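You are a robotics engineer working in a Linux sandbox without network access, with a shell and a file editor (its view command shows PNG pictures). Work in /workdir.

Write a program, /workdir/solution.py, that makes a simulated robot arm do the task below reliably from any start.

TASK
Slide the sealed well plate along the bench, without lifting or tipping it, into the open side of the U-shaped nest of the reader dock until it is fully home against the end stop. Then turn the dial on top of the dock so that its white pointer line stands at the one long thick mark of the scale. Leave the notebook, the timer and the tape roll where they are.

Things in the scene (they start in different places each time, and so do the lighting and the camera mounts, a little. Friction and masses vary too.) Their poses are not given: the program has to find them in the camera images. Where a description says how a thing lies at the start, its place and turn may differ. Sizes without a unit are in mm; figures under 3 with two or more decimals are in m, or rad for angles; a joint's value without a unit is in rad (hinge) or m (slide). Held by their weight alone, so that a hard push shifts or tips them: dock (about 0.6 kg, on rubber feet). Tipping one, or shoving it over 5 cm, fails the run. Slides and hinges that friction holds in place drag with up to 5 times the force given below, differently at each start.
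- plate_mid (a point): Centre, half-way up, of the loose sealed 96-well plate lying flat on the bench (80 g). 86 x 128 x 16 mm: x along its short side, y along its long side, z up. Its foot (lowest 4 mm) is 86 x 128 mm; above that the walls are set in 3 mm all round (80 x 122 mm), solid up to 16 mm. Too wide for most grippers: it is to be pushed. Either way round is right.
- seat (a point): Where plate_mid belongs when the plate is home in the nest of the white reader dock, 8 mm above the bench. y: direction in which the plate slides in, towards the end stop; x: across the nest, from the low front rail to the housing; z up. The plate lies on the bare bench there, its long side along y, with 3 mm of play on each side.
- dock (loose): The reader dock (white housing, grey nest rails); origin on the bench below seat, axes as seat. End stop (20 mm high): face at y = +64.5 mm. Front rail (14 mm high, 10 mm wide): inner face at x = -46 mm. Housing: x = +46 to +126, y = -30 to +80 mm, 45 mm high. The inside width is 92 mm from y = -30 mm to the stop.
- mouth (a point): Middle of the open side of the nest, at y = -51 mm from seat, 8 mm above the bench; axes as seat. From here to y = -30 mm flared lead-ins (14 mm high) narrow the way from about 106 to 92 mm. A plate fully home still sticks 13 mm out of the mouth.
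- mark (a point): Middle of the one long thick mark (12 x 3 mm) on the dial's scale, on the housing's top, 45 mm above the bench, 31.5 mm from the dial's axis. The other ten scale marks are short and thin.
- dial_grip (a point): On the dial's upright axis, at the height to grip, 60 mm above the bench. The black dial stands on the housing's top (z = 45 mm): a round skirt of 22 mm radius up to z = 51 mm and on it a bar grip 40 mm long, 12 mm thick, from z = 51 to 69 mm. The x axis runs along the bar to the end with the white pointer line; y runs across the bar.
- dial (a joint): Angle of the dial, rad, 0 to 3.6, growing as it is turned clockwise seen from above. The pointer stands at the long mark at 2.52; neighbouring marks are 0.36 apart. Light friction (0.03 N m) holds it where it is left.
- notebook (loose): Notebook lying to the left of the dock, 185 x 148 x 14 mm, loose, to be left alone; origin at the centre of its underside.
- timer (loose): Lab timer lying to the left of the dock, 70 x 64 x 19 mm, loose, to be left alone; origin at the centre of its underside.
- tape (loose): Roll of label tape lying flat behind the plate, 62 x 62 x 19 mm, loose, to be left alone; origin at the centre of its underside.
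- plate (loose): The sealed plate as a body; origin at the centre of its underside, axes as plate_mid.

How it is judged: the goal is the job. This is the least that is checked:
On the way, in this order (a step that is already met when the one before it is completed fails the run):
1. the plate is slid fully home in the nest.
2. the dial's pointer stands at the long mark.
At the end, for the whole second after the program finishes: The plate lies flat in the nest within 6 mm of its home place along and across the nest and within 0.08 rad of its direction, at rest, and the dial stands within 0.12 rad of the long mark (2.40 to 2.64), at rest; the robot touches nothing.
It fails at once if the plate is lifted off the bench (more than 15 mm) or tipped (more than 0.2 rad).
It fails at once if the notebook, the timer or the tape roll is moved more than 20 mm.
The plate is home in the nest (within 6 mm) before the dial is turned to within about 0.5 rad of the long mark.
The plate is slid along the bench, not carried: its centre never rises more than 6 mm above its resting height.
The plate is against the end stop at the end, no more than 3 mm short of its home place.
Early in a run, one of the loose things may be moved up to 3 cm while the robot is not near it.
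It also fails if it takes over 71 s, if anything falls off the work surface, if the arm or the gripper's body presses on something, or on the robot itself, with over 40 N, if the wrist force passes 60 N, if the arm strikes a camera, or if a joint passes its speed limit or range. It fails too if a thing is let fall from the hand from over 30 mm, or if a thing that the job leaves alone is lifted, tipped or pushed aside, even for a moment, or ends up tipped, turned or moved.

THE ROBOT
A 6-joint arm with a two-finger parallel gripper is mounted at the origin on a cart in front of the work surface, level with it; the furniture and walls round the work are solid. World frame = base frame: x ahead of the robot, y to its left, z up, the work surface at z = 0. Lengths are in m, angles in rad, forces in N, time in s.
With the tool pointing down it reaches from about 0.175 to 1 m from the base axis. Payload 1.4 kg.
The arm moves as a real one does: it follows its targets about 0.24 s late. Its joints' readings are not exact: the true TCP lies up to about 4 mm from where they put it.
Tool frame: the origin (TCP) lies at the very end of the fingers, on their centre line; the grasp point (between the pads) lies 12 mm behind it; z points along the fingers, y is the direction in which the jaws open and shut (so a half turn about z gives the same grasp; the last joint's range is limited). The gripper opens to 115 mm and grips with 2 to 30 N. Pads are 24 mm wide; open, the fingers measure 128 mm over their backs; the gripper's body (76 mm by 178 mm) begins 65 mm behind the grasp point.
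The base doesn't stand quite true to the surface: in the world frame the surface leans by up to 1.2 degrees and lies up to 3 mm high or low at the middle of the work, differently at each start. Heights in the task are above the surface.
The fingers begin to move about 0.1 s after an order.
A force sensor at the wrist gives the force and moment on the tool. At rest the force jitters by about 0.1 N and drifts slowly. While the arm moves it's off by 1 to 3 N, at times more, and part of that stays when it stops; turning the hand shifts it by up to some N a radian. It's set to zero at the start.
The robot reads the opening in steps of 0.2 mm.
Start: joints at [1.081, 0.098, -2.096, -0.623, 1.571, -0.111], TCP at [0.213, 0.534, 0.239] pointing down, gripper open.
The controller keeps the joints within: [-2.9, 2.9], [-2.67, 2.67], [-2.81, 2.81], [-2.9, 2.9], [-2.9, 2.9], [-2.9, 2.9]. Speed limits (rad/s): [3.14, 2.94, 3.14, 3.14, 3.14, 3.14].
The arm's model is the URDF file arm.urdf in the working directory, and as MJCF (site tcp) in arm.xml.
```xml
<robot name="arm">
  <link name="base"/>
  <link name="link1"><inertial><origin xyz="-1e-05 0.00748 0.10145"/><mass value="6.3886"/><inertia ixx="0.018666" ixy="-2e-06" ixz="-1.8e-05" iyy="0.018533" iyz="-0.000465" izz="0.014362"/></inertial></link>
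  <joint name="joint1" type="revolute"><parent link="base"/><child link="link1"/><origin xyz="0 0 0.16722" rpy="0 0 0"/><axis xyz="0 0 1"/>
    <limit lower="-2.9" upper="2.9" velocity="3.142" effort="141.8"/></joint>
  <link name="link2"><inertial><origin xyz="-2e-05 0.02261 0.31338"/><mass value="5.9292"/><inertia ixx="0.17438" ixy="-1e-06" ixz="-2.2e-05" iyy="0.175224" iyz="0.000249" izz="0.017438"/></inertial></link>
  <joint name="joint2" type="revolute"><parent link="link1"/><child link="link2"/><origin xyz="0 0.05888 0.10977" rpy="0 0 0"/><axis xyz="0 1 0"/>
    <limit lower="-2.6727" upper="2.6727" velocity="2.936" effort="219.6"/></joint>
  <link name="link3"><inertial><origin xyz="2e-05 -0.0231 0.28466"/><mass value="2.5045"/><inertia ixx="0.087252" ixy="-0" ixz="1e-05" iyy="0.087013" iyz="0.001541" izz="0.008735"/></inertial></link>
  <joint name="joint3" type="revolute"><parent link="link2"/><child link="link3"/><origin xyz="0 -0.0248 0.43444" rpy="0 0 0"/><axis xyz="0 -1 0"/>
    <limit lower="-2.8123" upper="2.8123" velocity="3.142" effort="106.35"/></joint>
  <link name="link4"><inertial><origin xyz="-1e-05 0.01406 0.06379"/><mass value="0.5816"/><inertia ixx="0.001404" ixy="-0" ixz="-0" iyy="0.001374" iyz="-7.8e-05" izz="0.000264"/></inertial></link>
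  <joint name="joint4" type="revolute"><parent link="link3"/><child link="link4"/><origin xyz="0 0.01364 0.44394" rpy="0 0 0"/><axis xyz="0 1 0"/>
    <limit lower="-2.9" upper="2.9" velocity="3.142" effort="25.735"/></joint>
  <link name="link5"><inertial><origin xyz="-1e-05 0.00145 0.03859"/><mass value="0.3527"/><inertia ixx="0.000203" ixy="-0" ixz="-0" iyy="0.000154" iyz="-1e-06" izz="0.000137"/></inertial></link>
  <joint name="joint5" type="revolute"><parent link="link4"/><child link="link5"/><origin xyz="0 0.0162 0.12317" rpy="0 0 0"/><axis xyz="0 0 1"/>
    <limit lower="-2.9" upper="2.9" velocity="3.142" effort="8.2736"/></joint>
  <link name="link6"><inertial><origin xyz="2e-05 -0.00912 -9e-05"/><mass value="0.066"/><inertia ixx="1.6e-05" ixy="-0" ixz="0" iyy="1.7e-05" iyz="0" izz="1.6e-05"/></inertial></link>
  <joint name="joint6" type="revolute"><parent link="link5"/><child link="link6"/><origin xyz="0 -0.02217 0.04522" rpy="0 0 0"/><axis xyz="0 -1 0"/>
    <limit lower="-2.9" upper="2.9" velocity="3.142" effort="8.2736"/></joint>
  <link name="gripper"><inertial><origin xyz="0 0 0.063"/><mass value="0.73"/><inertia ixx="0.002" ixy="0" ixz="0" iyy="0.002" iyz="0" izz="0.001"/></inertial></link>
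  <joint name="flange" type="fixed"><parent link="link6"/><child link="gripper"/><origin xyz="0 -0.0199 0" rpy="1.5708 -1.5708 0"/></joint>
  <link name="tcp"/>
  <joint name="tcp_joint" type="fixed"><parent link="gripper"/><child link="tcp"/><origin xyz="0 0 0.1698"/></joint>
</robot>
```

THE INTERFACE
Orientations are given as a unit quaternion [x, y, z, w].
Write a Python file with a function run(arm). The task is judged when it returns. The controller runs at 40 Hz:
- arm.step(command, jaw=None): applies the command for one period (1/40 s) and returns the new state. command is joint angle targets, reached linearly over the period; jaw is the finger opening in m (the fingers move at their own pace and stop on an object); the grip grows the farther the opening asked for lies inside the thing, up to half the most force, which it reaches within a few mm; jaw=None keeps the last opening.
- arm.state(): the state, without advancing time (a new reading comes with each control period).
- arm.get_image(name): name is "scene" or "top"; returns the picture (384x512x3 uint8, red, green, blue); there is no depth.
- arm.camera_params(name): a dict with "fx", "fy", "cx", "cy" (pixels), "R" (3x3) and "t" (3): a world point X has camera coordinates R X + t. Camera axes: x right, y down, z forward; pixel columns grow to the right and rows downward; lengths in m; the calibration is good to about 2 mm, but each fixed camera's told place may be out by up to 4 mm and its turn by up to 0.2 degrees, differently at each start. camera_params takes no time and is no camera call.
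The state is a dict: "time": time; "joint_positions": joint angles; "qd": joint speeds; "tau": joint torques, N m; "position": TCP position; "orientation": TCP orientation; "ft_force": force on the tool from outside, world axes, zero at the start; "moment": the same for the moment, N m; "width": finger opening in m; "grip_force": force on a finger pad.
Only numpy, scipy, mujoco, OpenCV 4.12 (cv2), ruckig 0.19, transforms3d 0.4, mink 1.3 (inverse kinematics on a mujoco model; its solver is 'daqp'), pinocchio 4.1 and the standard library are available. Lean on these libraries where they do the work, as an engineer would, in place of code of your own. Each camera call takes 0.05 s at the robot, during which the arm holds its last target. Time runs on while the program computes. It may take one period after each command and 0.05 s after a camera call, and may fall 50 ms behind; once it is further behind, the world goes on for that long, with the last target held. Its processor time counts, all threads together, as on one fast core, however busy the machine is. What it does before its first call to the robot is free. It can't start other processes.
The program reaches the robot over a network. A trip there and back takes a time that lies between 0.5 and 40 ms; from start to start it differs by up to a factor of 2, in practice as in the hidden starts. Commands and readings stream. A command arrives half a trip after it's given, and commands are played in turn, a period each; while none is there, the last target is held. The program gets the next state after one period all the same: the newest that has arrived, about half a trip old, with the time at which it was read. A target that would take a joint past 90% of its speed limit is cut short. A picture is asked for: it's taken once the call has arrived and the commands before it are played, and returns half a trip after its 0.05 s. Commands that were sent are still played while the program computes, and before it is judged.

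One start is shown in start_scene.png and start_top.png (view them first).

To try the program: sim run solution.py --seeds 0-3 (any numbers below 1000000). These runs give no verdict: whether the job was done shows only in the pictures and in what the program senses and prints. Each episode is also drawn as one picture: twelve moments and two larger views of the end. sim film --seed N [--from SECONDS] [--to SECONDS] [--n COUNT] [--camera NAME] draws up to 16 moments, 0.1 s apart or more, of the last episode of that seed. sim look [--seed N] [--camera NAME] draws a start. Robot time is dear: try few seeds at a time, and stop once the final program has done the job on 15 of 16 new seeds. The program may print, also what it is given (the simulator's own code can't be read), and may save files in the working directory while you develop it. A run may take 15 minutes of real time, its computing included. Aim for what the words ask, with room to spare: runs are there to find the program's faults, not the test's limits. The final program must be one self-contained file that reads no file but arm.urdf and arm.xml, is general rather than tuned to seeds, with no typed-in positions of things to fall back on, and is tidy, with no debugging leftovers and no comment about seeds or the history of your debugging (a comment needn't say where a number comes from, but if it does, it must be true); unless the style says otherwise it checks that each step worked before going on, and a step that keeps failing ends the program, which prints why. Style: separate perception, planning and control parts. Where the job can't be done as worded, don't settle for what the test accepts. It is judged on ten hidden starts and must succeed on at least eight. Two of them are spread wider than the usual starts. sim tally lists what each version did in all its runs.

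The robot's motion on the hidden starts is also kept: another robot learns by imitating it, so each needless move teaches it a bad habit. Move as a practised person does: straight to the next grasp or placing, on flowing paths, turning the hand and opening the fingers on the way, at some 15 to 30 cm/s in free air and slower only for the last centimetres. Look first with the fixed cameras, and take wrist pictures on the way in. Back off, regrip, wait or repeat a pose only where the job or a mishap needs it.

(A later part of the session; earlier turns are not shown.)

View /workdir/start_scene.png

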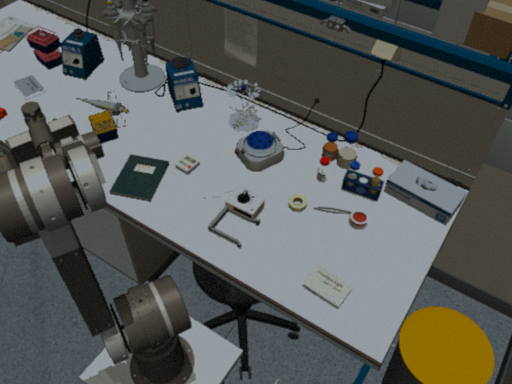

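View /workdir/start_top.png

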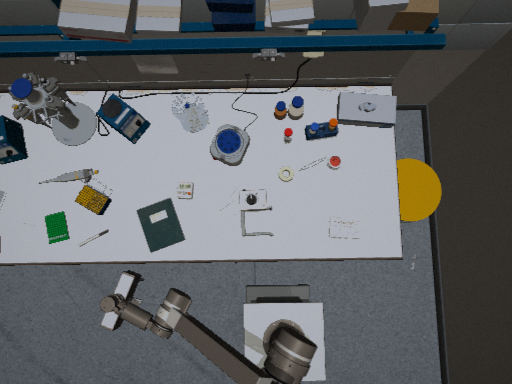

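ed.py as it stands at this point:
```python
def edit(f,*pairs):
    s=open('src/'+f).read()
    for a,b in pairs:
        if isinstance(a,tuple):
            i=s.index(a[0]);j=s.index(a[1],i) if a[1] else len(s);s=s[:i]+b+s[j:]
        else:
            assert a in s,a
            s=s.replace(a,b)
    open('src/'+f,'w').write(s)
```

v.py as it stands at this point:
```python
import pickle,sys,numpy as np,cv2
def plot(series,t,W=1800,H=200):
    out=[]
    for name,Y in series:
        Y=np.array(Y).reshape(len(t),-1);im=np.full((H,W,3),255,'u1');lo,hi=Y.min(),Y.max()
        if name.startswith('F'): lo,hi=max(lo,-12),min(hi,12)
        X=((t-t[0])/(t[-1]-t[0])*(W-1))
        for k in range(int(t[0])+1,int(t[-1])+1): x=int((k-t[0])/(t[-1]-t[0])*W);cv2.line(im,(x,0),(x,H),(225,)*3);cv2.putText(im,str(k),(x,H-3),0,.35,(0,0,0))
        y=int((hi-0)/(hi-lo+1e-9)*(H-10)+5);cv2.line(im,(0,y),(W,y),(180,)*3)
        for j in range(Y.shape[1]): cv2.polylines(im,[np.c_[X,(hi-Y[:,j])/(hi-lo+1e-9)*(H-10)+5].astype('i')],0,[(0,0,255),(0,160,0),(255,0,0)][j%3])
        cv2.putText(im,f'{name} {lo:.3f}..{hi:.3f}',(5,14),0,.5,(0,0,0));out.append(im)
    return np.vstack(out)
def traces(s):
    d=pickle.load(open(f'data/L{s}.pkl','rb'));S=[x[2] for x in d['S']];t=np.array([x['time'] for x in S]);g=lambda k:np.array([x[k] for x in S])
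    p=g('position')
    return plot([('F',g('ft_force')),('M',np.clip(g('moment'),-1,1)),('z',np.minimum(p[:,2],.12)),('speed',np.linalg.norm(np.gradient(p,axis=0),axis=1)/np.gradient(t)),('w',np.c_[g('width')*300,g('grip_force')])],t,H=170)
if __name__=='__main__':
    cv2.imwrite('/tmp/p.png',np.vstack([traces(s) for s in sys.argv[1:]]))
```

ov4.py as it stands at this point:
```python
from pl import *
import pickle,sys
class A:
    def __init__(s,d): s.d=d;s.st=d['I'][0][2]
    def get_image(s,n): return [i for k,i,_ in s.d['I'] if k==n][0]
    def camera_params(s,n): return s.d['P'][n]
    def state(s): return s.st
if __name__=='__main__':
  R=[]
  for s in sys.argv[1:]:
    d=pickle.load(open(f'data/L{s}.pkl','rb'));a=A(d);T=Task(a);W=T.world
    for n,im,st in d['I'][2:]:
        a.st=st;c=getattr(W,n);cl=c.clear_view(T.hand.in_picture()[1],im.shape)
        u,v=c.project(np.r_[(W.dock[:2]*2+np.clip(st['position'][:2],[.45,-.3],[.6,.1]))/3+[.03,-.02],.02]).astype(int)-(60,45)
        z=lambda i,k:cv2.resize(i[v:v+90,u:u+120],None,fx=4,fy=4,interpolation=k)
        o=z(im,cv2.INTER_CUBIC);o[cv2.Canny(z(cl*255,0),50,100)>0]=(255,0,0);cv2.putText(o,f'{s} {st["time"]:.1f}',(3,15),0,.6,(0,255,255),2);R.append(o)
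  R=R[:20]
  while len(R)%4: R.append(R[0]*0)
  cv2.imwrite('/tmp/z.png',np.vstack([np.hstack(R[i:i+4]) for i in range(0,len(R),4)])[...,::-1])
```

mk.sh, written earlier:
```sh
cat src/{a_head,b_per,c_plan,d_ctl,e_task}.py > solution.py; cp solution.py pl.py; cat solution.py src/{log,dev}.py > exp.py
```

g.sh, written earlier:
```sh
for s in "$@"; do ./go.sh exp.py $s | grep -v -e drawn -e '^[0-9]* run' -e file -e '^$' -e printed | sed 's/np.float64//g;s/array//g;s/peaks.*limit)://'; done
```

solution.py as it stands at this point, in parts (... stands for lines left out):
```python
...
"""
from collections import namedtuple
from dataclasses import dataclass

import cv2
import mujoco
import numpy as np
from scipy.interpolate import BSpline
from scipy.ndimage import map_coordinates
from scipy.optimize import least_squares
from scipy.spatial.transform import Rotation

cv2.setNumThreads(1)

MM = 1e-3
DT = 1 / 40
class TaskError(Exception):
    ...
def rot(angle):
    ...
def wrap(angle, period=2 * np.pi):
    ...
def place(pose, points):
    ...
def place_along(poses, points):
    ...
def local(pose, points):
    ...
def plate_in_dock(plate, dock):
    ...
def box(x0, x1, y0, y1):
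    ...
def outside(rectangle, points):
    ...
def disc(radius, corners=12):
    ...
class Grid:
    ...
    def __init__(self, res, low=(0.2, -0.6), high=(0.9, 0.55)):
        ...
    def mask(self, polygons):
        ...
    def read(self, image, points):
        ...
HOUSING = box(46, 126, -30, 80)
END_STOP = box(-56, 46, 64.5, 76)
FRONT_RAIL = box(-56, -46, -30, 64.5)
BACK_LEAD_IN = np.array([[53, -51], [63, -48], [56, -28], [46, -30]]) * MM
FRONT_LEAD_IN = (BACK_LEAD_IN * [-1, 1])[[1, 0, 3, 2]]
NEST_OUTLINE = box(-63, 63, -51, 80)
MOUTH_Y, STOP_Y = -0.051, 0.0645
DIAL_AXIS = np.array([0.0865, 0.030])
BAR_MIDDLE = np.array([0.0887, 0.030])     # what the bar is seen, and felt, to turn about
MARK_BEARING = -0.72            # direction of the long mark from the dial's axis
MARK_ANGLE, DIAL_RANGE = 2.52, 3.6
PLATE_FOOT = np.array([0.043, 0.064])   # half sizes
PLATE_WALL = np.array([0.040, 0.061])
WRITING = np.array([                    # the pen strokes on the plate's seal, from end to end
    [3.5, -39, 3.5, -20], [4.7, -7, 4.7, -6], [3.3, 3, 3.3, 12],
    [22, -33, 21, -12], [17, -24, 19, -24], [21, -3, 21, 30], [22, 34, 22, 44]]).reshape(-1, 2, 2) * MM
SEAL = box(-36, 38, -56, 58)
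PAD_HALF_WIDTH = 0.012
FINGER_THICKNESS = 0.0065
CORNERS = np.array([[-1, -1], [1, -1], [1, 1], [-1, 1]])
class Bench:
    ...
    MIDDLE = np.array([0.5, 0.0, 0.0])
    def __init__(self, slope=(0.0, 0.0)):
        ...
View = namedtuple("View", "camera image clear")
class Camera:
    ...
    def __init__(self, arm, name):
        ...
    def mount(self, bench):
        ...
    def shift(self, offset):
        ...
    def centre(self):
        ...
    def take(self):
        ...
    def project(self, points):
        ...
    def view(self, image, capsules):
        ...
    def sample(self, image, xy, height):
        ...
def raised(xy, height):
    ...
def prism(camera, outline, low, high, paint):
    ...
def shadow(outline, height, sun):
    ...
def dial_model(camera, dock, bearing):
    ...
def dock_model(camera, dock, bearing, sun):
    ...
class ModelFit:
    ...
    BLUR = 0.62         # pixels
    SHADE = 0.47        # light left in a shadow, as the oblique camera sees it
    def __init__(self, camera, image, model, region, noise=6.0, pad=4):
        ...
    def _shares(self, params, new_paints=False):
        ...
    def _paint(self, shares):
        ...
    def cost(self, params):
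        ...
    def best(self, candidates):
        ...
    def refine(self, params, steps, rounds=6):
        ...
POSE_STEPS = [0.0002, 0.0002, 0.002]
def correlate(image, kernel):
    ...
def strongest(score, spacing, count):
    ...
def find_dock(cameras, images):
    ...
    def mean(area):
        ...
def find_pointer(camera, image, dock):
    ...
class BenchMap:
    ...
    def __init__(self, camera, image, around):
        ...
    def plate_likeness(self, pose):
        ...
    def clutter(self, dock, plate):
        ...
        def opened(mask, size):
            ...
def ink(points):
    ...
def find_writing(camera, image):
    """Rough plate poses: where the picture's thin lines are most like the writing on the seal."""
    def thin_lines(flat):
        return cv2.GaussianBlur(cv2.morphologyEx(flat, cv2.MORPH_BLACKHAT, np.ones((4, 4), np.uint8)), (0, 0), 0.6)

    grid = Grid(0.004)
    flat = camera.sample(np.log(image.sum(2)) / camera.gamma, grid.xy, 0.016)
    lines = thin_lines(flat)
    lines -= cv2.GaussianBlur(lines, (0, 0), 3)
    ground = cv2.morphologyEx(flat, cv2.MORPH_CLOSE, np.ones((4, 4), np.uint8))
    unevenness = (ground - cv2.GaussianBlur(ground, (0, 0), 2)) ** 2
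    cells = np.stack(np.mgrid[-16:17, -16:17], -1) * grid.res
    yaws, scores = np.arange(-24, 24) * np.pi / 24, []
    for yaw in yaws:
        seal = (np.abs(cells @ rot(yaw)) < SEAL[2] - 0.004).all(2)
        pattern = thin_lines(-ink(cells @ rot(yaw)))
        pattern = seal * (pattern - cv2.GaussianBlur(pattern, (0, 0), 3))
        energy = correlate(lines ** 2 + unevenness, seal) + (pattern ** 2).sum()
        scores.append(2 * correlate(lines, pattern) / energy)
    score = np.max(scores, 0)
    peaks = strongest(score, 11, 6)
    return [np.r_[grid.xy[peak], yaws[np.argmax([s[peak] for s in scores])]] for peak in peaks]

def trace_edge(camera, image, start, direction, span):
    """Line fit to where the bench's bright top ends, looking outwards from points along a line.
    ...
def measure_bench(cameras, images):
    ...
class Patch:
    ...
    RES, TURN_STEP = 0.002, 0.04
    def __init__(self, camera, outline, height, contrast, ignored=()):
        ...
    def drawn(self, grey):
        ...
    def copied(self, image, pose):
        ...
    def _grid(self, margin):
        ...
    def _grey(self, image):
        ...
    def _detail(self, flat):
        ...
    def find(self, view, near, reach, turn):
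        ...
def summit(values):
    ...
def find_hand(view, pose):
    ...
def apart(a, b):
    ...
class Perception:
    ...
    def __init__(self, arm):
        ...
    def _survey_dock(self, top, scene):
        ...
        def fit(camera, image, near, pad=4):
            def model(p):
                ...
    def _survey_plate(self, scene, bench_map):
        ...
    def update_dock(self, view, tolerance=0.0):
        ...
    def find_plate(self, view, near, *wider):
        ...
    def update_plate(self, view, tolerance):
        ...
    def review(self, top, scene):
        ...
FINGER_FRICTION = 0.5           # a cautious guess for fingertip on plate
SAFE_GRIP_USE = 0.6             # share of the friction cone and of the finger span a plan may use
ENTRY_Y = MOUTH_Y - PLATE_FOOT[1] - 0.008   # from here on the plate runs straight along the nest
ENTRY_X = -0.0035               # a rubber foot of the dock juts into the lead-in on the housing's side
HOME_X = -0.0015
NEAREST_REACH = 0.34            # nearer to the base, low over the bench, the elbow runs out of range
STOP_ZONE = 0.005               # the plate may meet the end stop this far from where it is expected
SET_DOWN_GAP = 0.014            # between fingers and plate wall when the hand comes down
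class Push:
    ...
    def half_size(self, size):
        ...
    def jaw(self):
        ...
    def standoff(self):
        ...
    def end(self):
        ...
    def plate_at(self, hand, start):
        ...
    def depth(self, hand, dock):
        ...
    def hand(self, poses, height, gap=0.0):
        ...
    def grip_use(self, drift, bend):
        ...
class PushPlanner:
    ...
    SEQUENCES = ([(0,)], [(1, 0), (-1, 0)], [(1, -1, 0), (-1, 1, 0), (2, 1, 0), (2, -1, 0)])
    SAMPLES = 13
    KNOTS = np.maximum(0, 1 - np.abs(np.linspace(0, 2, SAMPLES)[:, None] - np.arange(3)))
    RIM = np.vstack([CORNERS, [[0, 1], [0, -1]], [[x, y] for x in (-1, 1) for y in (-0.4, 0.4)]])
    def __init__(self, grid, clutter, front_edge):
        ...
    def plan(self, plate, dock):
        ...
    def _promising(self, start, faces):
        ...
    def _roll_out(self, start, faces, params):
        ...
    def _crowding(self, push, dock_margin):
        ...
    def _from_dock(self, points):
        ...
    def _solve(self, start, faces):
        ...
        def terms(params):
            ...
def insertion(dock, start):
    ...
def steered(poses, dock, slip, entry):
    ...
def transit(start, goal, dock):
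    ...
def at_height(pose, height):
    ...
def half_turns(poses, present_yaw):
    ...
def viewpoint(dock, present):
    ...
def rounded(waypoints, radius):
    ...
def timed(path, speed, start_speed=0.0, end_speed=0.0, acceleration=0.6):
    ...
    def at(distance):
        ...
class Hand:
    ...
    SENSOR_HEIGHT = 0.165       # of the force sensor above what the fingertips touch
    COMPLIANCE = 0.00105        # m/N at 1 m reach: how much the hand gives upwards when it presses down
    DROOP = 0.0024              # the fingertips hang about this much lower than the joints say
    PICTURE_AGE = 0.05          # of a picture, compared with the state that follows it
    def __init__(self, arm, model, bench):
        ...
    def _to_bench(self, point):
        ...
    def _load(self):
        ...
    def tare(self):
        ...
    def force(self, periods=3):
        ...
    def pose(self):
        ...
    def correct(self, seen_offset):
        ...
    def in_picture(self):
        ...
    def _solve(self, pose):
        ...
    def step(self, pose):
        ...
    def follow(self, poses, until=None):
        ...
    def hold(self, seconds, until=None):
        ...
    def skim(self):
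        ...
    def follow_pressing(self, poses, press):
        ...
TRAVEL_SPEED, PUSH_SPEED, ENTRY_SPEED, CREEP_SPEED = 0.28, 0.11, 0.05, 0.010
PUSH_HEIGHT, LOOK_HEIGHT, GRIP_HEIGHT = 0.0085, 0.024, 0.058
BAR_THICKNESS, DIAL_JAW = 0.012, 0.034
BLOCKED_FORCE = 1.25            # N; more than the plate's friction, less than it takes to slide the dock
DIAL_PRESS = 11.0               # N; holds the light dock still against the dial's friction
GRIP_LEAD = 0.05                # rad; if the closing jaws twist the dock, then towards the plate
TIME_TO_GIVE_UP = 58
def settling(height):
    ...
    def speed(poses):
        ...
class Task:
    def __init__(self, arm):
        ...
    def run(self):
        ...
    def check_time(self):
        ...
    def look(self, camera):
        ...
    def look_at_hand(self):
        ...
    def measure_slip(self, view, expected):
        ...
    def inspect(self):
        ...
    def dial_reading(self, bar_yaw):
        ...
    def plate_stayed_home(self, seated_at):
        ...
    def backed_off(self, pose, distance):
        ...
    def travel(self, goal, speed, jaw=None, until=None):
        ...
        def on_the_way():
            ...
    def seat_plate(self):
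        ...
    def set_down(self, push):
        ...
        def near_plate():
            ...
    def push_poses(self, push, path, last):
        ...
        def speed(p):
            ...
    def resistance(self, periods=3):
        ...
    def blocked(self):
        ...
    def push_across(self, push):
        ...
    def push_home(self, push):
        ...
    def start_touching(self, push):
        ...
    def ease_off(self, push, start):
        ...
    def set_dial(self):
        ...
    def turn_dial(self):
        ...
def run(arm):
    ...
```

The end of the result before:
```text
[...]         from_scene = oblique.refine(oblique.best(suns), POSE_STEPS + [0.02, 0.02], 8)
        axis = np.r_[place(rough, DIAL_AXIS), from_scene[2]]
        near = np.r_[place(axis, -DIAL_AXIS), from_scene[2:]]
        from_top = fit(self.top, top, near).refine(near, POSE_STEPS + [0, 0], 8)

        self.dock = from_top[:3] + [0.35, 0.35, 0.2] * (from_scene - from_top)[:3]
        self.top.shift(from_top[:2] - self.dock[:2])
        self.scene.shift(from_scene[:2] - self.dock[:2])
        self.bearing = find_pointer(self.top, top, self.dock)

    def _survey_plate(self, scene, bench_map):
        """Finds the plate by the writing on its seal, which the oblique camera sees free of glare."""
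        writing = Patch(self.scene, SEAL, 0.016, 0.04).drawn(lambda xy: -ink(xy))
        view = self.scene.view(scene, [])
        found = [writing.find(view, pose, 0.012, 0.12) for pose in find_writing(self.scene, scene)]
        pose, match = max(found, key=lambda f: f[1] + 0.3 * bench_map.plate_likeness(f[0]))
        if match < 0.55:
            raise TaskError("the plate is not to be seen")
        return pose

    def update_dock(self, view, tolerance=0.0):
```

```bash
cd /workdir && python - <<'E'
from ed import edit
edit('a_head.py',("from scipy.interpolate import BSpline\n",""))
edit('b_per.py',("for peak in peaks]\n\ndef trace_edge","for peak in peaks]\n\n\ndef trace_edge"))
E
bash mk.sh; python -m pyflakes solution.py; md5sum solution.py; sim run solution.py --seeds 100-103
```

```text
6149fd27c0bbb3a2bac11286ba2f4277  solution.py
seed 100: ran (19.72 s, 1.15 s of it while the program computed)
  peaks (forces smoothed over 0.04 s; joint_speed as a share of its limit): {'wrist_N': 13.7, 'joint_speed': 0.45}
  printed:
    done: plate +1.0 mm along, -1.1 mm across and -0.004 rad from home; dial at 2.51 rad
seed 101: ran (28.07 s, 2.12 s of it while the program computed)
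  peaks (forces smoothed over 0.04 s; joint_speed as a share of its limit): {'wrist_N': 19.29, 'joint_speed': 0.45}
  printed:
    the push ended early (the plate is blocked)
    done: plate -0.8 mm along, -1.7 mm across and +0.001 rad from home; dial at 2.51 rad
seed 102: ran (20.26 s, 0.92 s of it while the program computed)
  peaks (forces smoothed over 0.04 s; joint_speed as a share of its limit): {'wrist_N': 16.04, 'joint_speed': 0.48}
  printed:
    done: plate +0.6 mm along, -0.2 mm across and +0.008 rad from home; dial at 2.51 rad
seed 103: ran (20.58 s, 0.98 s of it while the program computed)
  peaks (forces smoothed over 0.04 s; joint_speed as a share of its limit): {'wrist_N': 15.3, 'joint_speed': 0.48}
  printed:
    done: plate +0.5 mm along, -1.6 mm across and -0.001 rad from home; dial at 2.51 rad
seed 100 drawn, picture: /workdir/pics/film_109_100.png
seed 101 drawn, picture: /workdir/pics/film_109_101.png
seed 102 drawn, picture: /workdir/pics/film_109_102.png
seed 103 drawn, picture: /workdir/pics/film_109_103.png
4 run
```

View /workdir/pics/film_109_101.png

```bash
cd /workdir && sim film --seed 101 --from 4 --to 17 --n 16 --camera top
```

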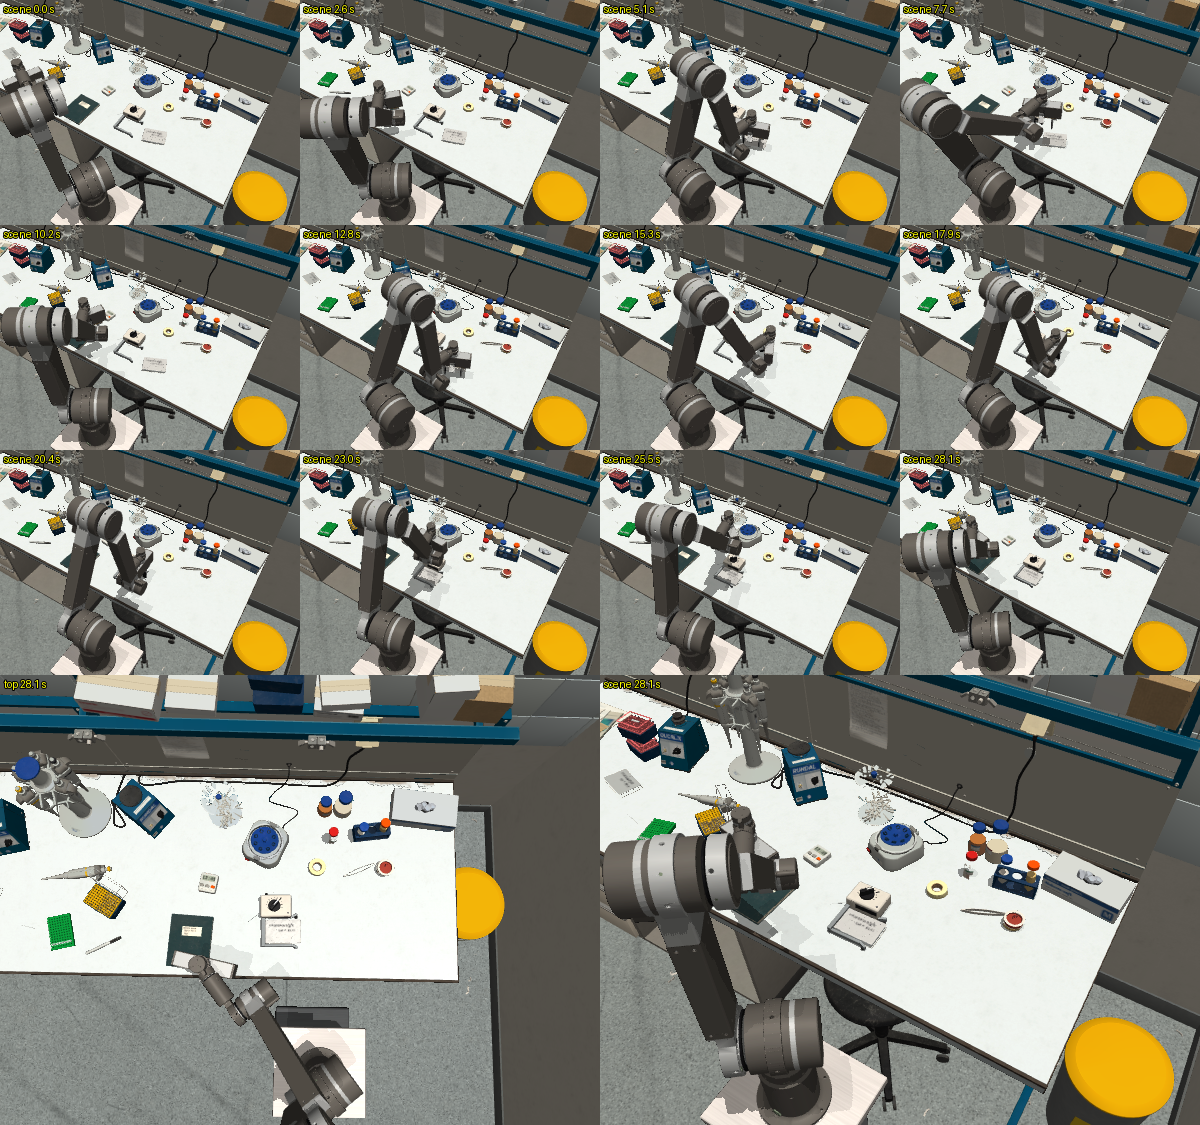

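```text
picture: /workdir/pics/part_4_101.png
```

```bash
cd /workdir && bash g.sh 101| grep -v -e '^    0 find' -e update_dock; python v.py 101; python ov4.py 101
```

View /tmp/p.png

View /tmp/z.png

```text
seed 101: ran (28.26 s, 2.18 s of it while the program computed)
   {'wrist_N': 19.25, 'joint_speed': 0.51}
    dock [0.487 0.14  0.025] -0.19
    0 plan ([0.003, -0.155, 0.283], [-1, 0])
    3.09 find ('scene', 'plate', 0.012, [-0.0, -0.1, -1.1], 0.98)
    4.29 find_hand [-0.3  0.6]
    4.29 find ('top', 'plate', 0.012, [-8.6, -6.6, -18.8], 0.66)
    4.29 find ('top', 'plate', 0.012, [-8.6, -6.6, -18.8], 0.66)
    4.29 find ('top', 'dock', 0.01, [-0.1, 0.1, -0.8], 0.99)
    4.29 plan ([-0.004, -0.164, 0.264], [-1, 0])
    5.62 find_hand [ 0.6 -0.3]
    5.62 find ('top', 'plate', 0.012, [0.0, -0.0, 17.3], 0.55)
    5.62 find ('top', 'dock', 0.01, [-0.0, 0.0, 0.1], 0.99)
    6.59 ease_off (([ -11.5, -166.9,  263.2]), ([ 0.0003,  0.0003, -0.0027]))
    the push ended early (the plate is blocked)
    9.07 find ('top', 'dock', 0.01, [-0.1, 0.0, -0.0], 1.0)
    9.07 find ('scene', 'plate', 0.012, [-6.0, 1.3, 80.0], 0.0)
    9.07 find ('scene', 'plate', 0.09, [-6.0, 1.1, 114.0], 0.94)
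    9.07 inspect (([ -17.5, -167.4,  377.2]), (0.536))
    9.07 plan ([-0.018, -0.167, 0.377], [-1, 0])
    10.82 find ('scene', 'plate', 0.012, [0.0, 0.1, 0.3], 0.95)
    12.12 find_hand [-0.3  0.3]
    12.12 find ('top', 'plate', 0.012, [0.1, 0.1, -13.4], 0.81)
    12.12 find ('top', 'dock', 0.01, [-0.0, -0.0, -0.0], 1.0)
    15.74 find_hand [ 0.  -1.5]
    15.74 find ('top', 'plate', 0.012, [-3.5, -1.0, -12.4], 0.65)
    15.74 find ('top', 'dock', 0.01, [-0.0, 0.0, -0.1], 1.0)
    20.06 ease_off (([ 1.7,  0. , -0.1]), ([ 0.    , -0.0009, -0.0027]))
    20.06 find_hand [-0.3  0.3]
    20.06 find ('top', 'dock', 0.01, [-0.3, 0.6, -5.1], 0.94)
    26.73 find ('top', 'dock', 0.01, [-0.0, -0.7, 1.1], 0.94)
    26.73 find ('scene', 'plate', 0.012, [-4.0, -0.4, -2.7], 0.69)
    26.73 inspect (([-1.9, -0.3,  1.3]), (-0.053))
    done: plate -0.3 mm along, -1.9 mm across and +0.001 rad from home; dial at 2.51 rad
Traceback (most recent call last):
  File "/workdir/ov4.py", line 13, in <module>
    a.st=st;c=getattr(W,n);cl=c.clear_view(T.hand.in_picture()[1],im.shape)
                              ^^^^^^^^^^^^
AttributeError: 'Camera' object has no attribute 'clear_view'
```

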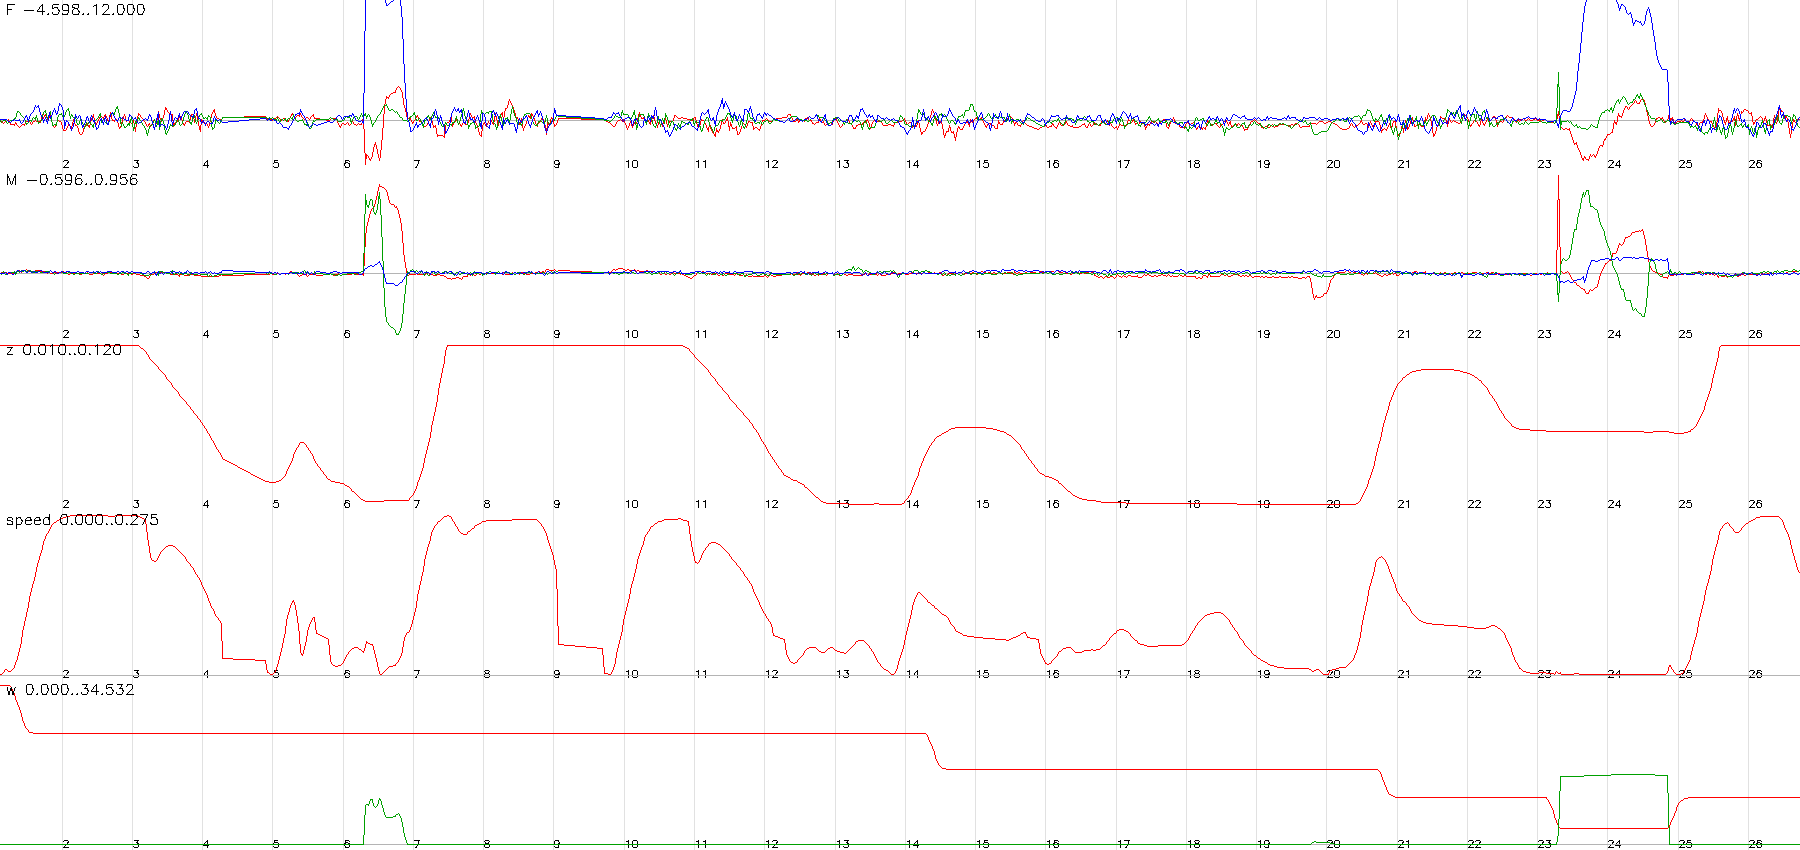

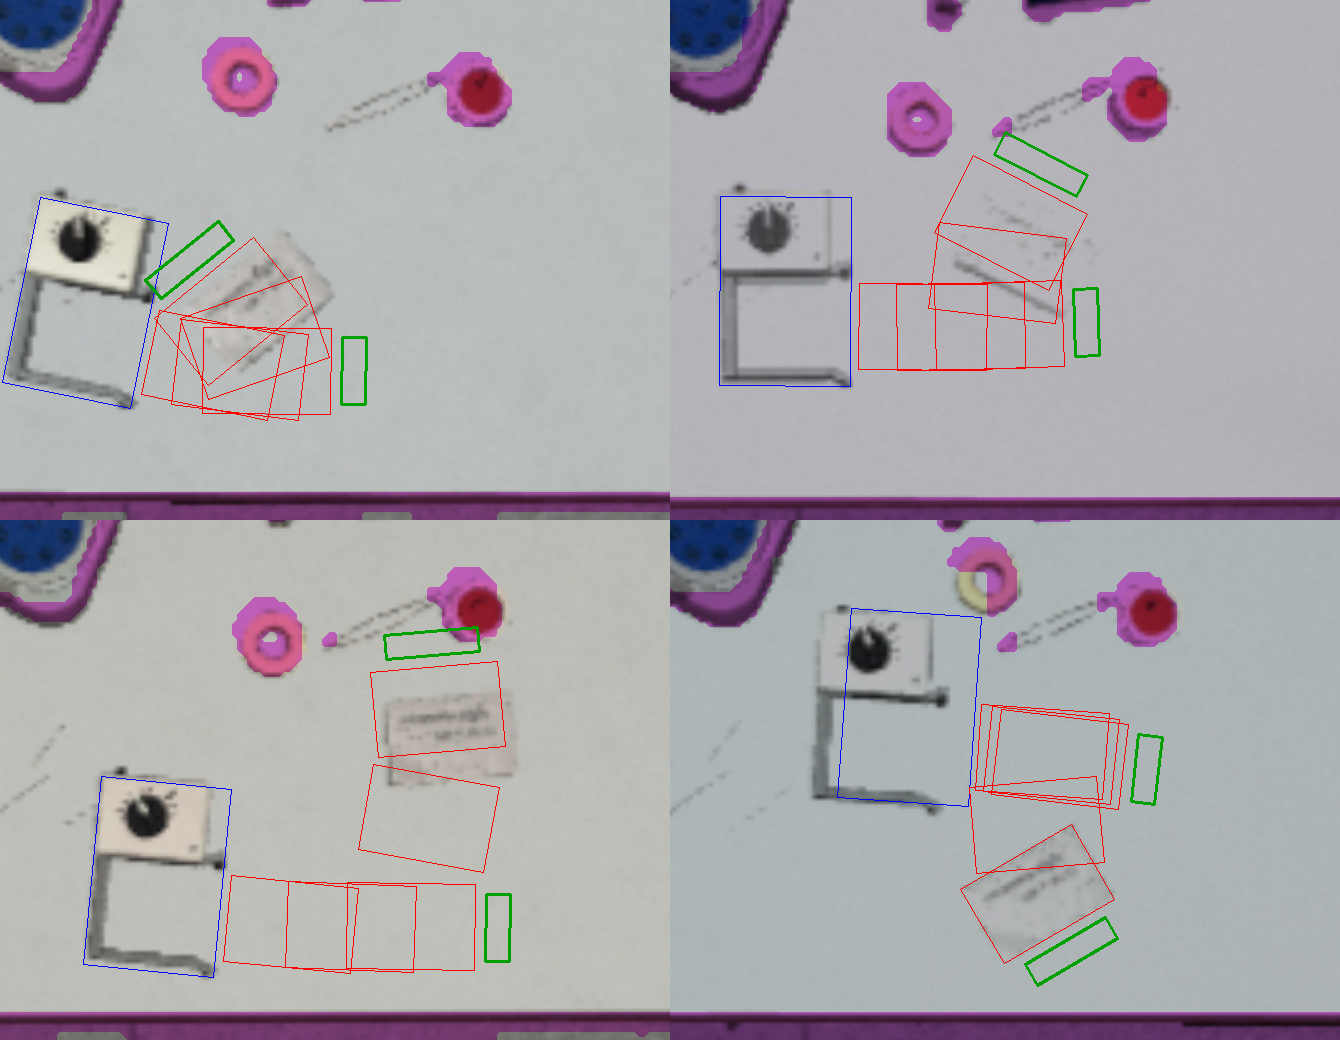

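```bash
cd /workdir && cat > t26.py <<'E'
from ov4 import *
import time
s=sys.argv[1];d=pickle.load(open(f'data/L{s}.pkl','rb'));a=A(d);T=Task(a);W=T.world;R=[];g=Grid(.0008,(-.09,-.11),(.09,.11))
for n,im,st in d['I'][:7]:
    a.st=st;a.get_image=lambda n:im;c=getattr(W,n);v,_=T.look(c)
    t=time.time();r=[W.plate_patches[c].find(v,W.plate,*k) for k in((.012,.08),(.04,.2))]
    print(n,round(st['time'],2),[((plate_in_dock(p,W.plate)*1e3).round(1).tolist(),round(float(m),2)) for p,m in r],round(time.time()-t,3))
    x=c.sample(im,place(W.plate,g.xy),.016);R.append(np.vstack([x,x*c.sample(v.clear,place(W.plate,g.xy),.016)[...,None]]))
cv2.imwrite('/tmp/z.png',np.hstack(R)[...,::-1])
E
OMP_NUM_THREADS=1 python t26.py 101
```

View /tmp/z.png

```text
top 0.07 [([0.0, -0.2, 0.7], 1.0), ([0.0, -0.2, 0.8], 1.0)] 0.229
scene 0.14 [([-0.0, -0.0, 0.2], 1.0), ([-0.0, -0.0, 0.2], 1.0)] 0.238
scene 3.17 [([-0.0, -0.1, -1.1], 0.98), ([-0.0, -0.1, -1.1], 0.98)] 0.234
top 4.37 [([-8.6, -6.6, -18.8], 0.66), ([-27.6, -8.3, 2.2], 0.95)] 0.226
top 5.7 [([-9.2, 11.9, 6.6], 0.02), ([-27.5, -8.3, 0.0], 0.93)] 0.173
top 9.14 [([-5.8, 11.6, 80.0], 0.0), ([-22.9, -6.4, 81.0], 0.93)] 0.195
scene 9.22 [([-5.8, 2.9, 80.0], 0.0), ([-23.0, -6.3, 94.7], 0.94)] 0.181
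```

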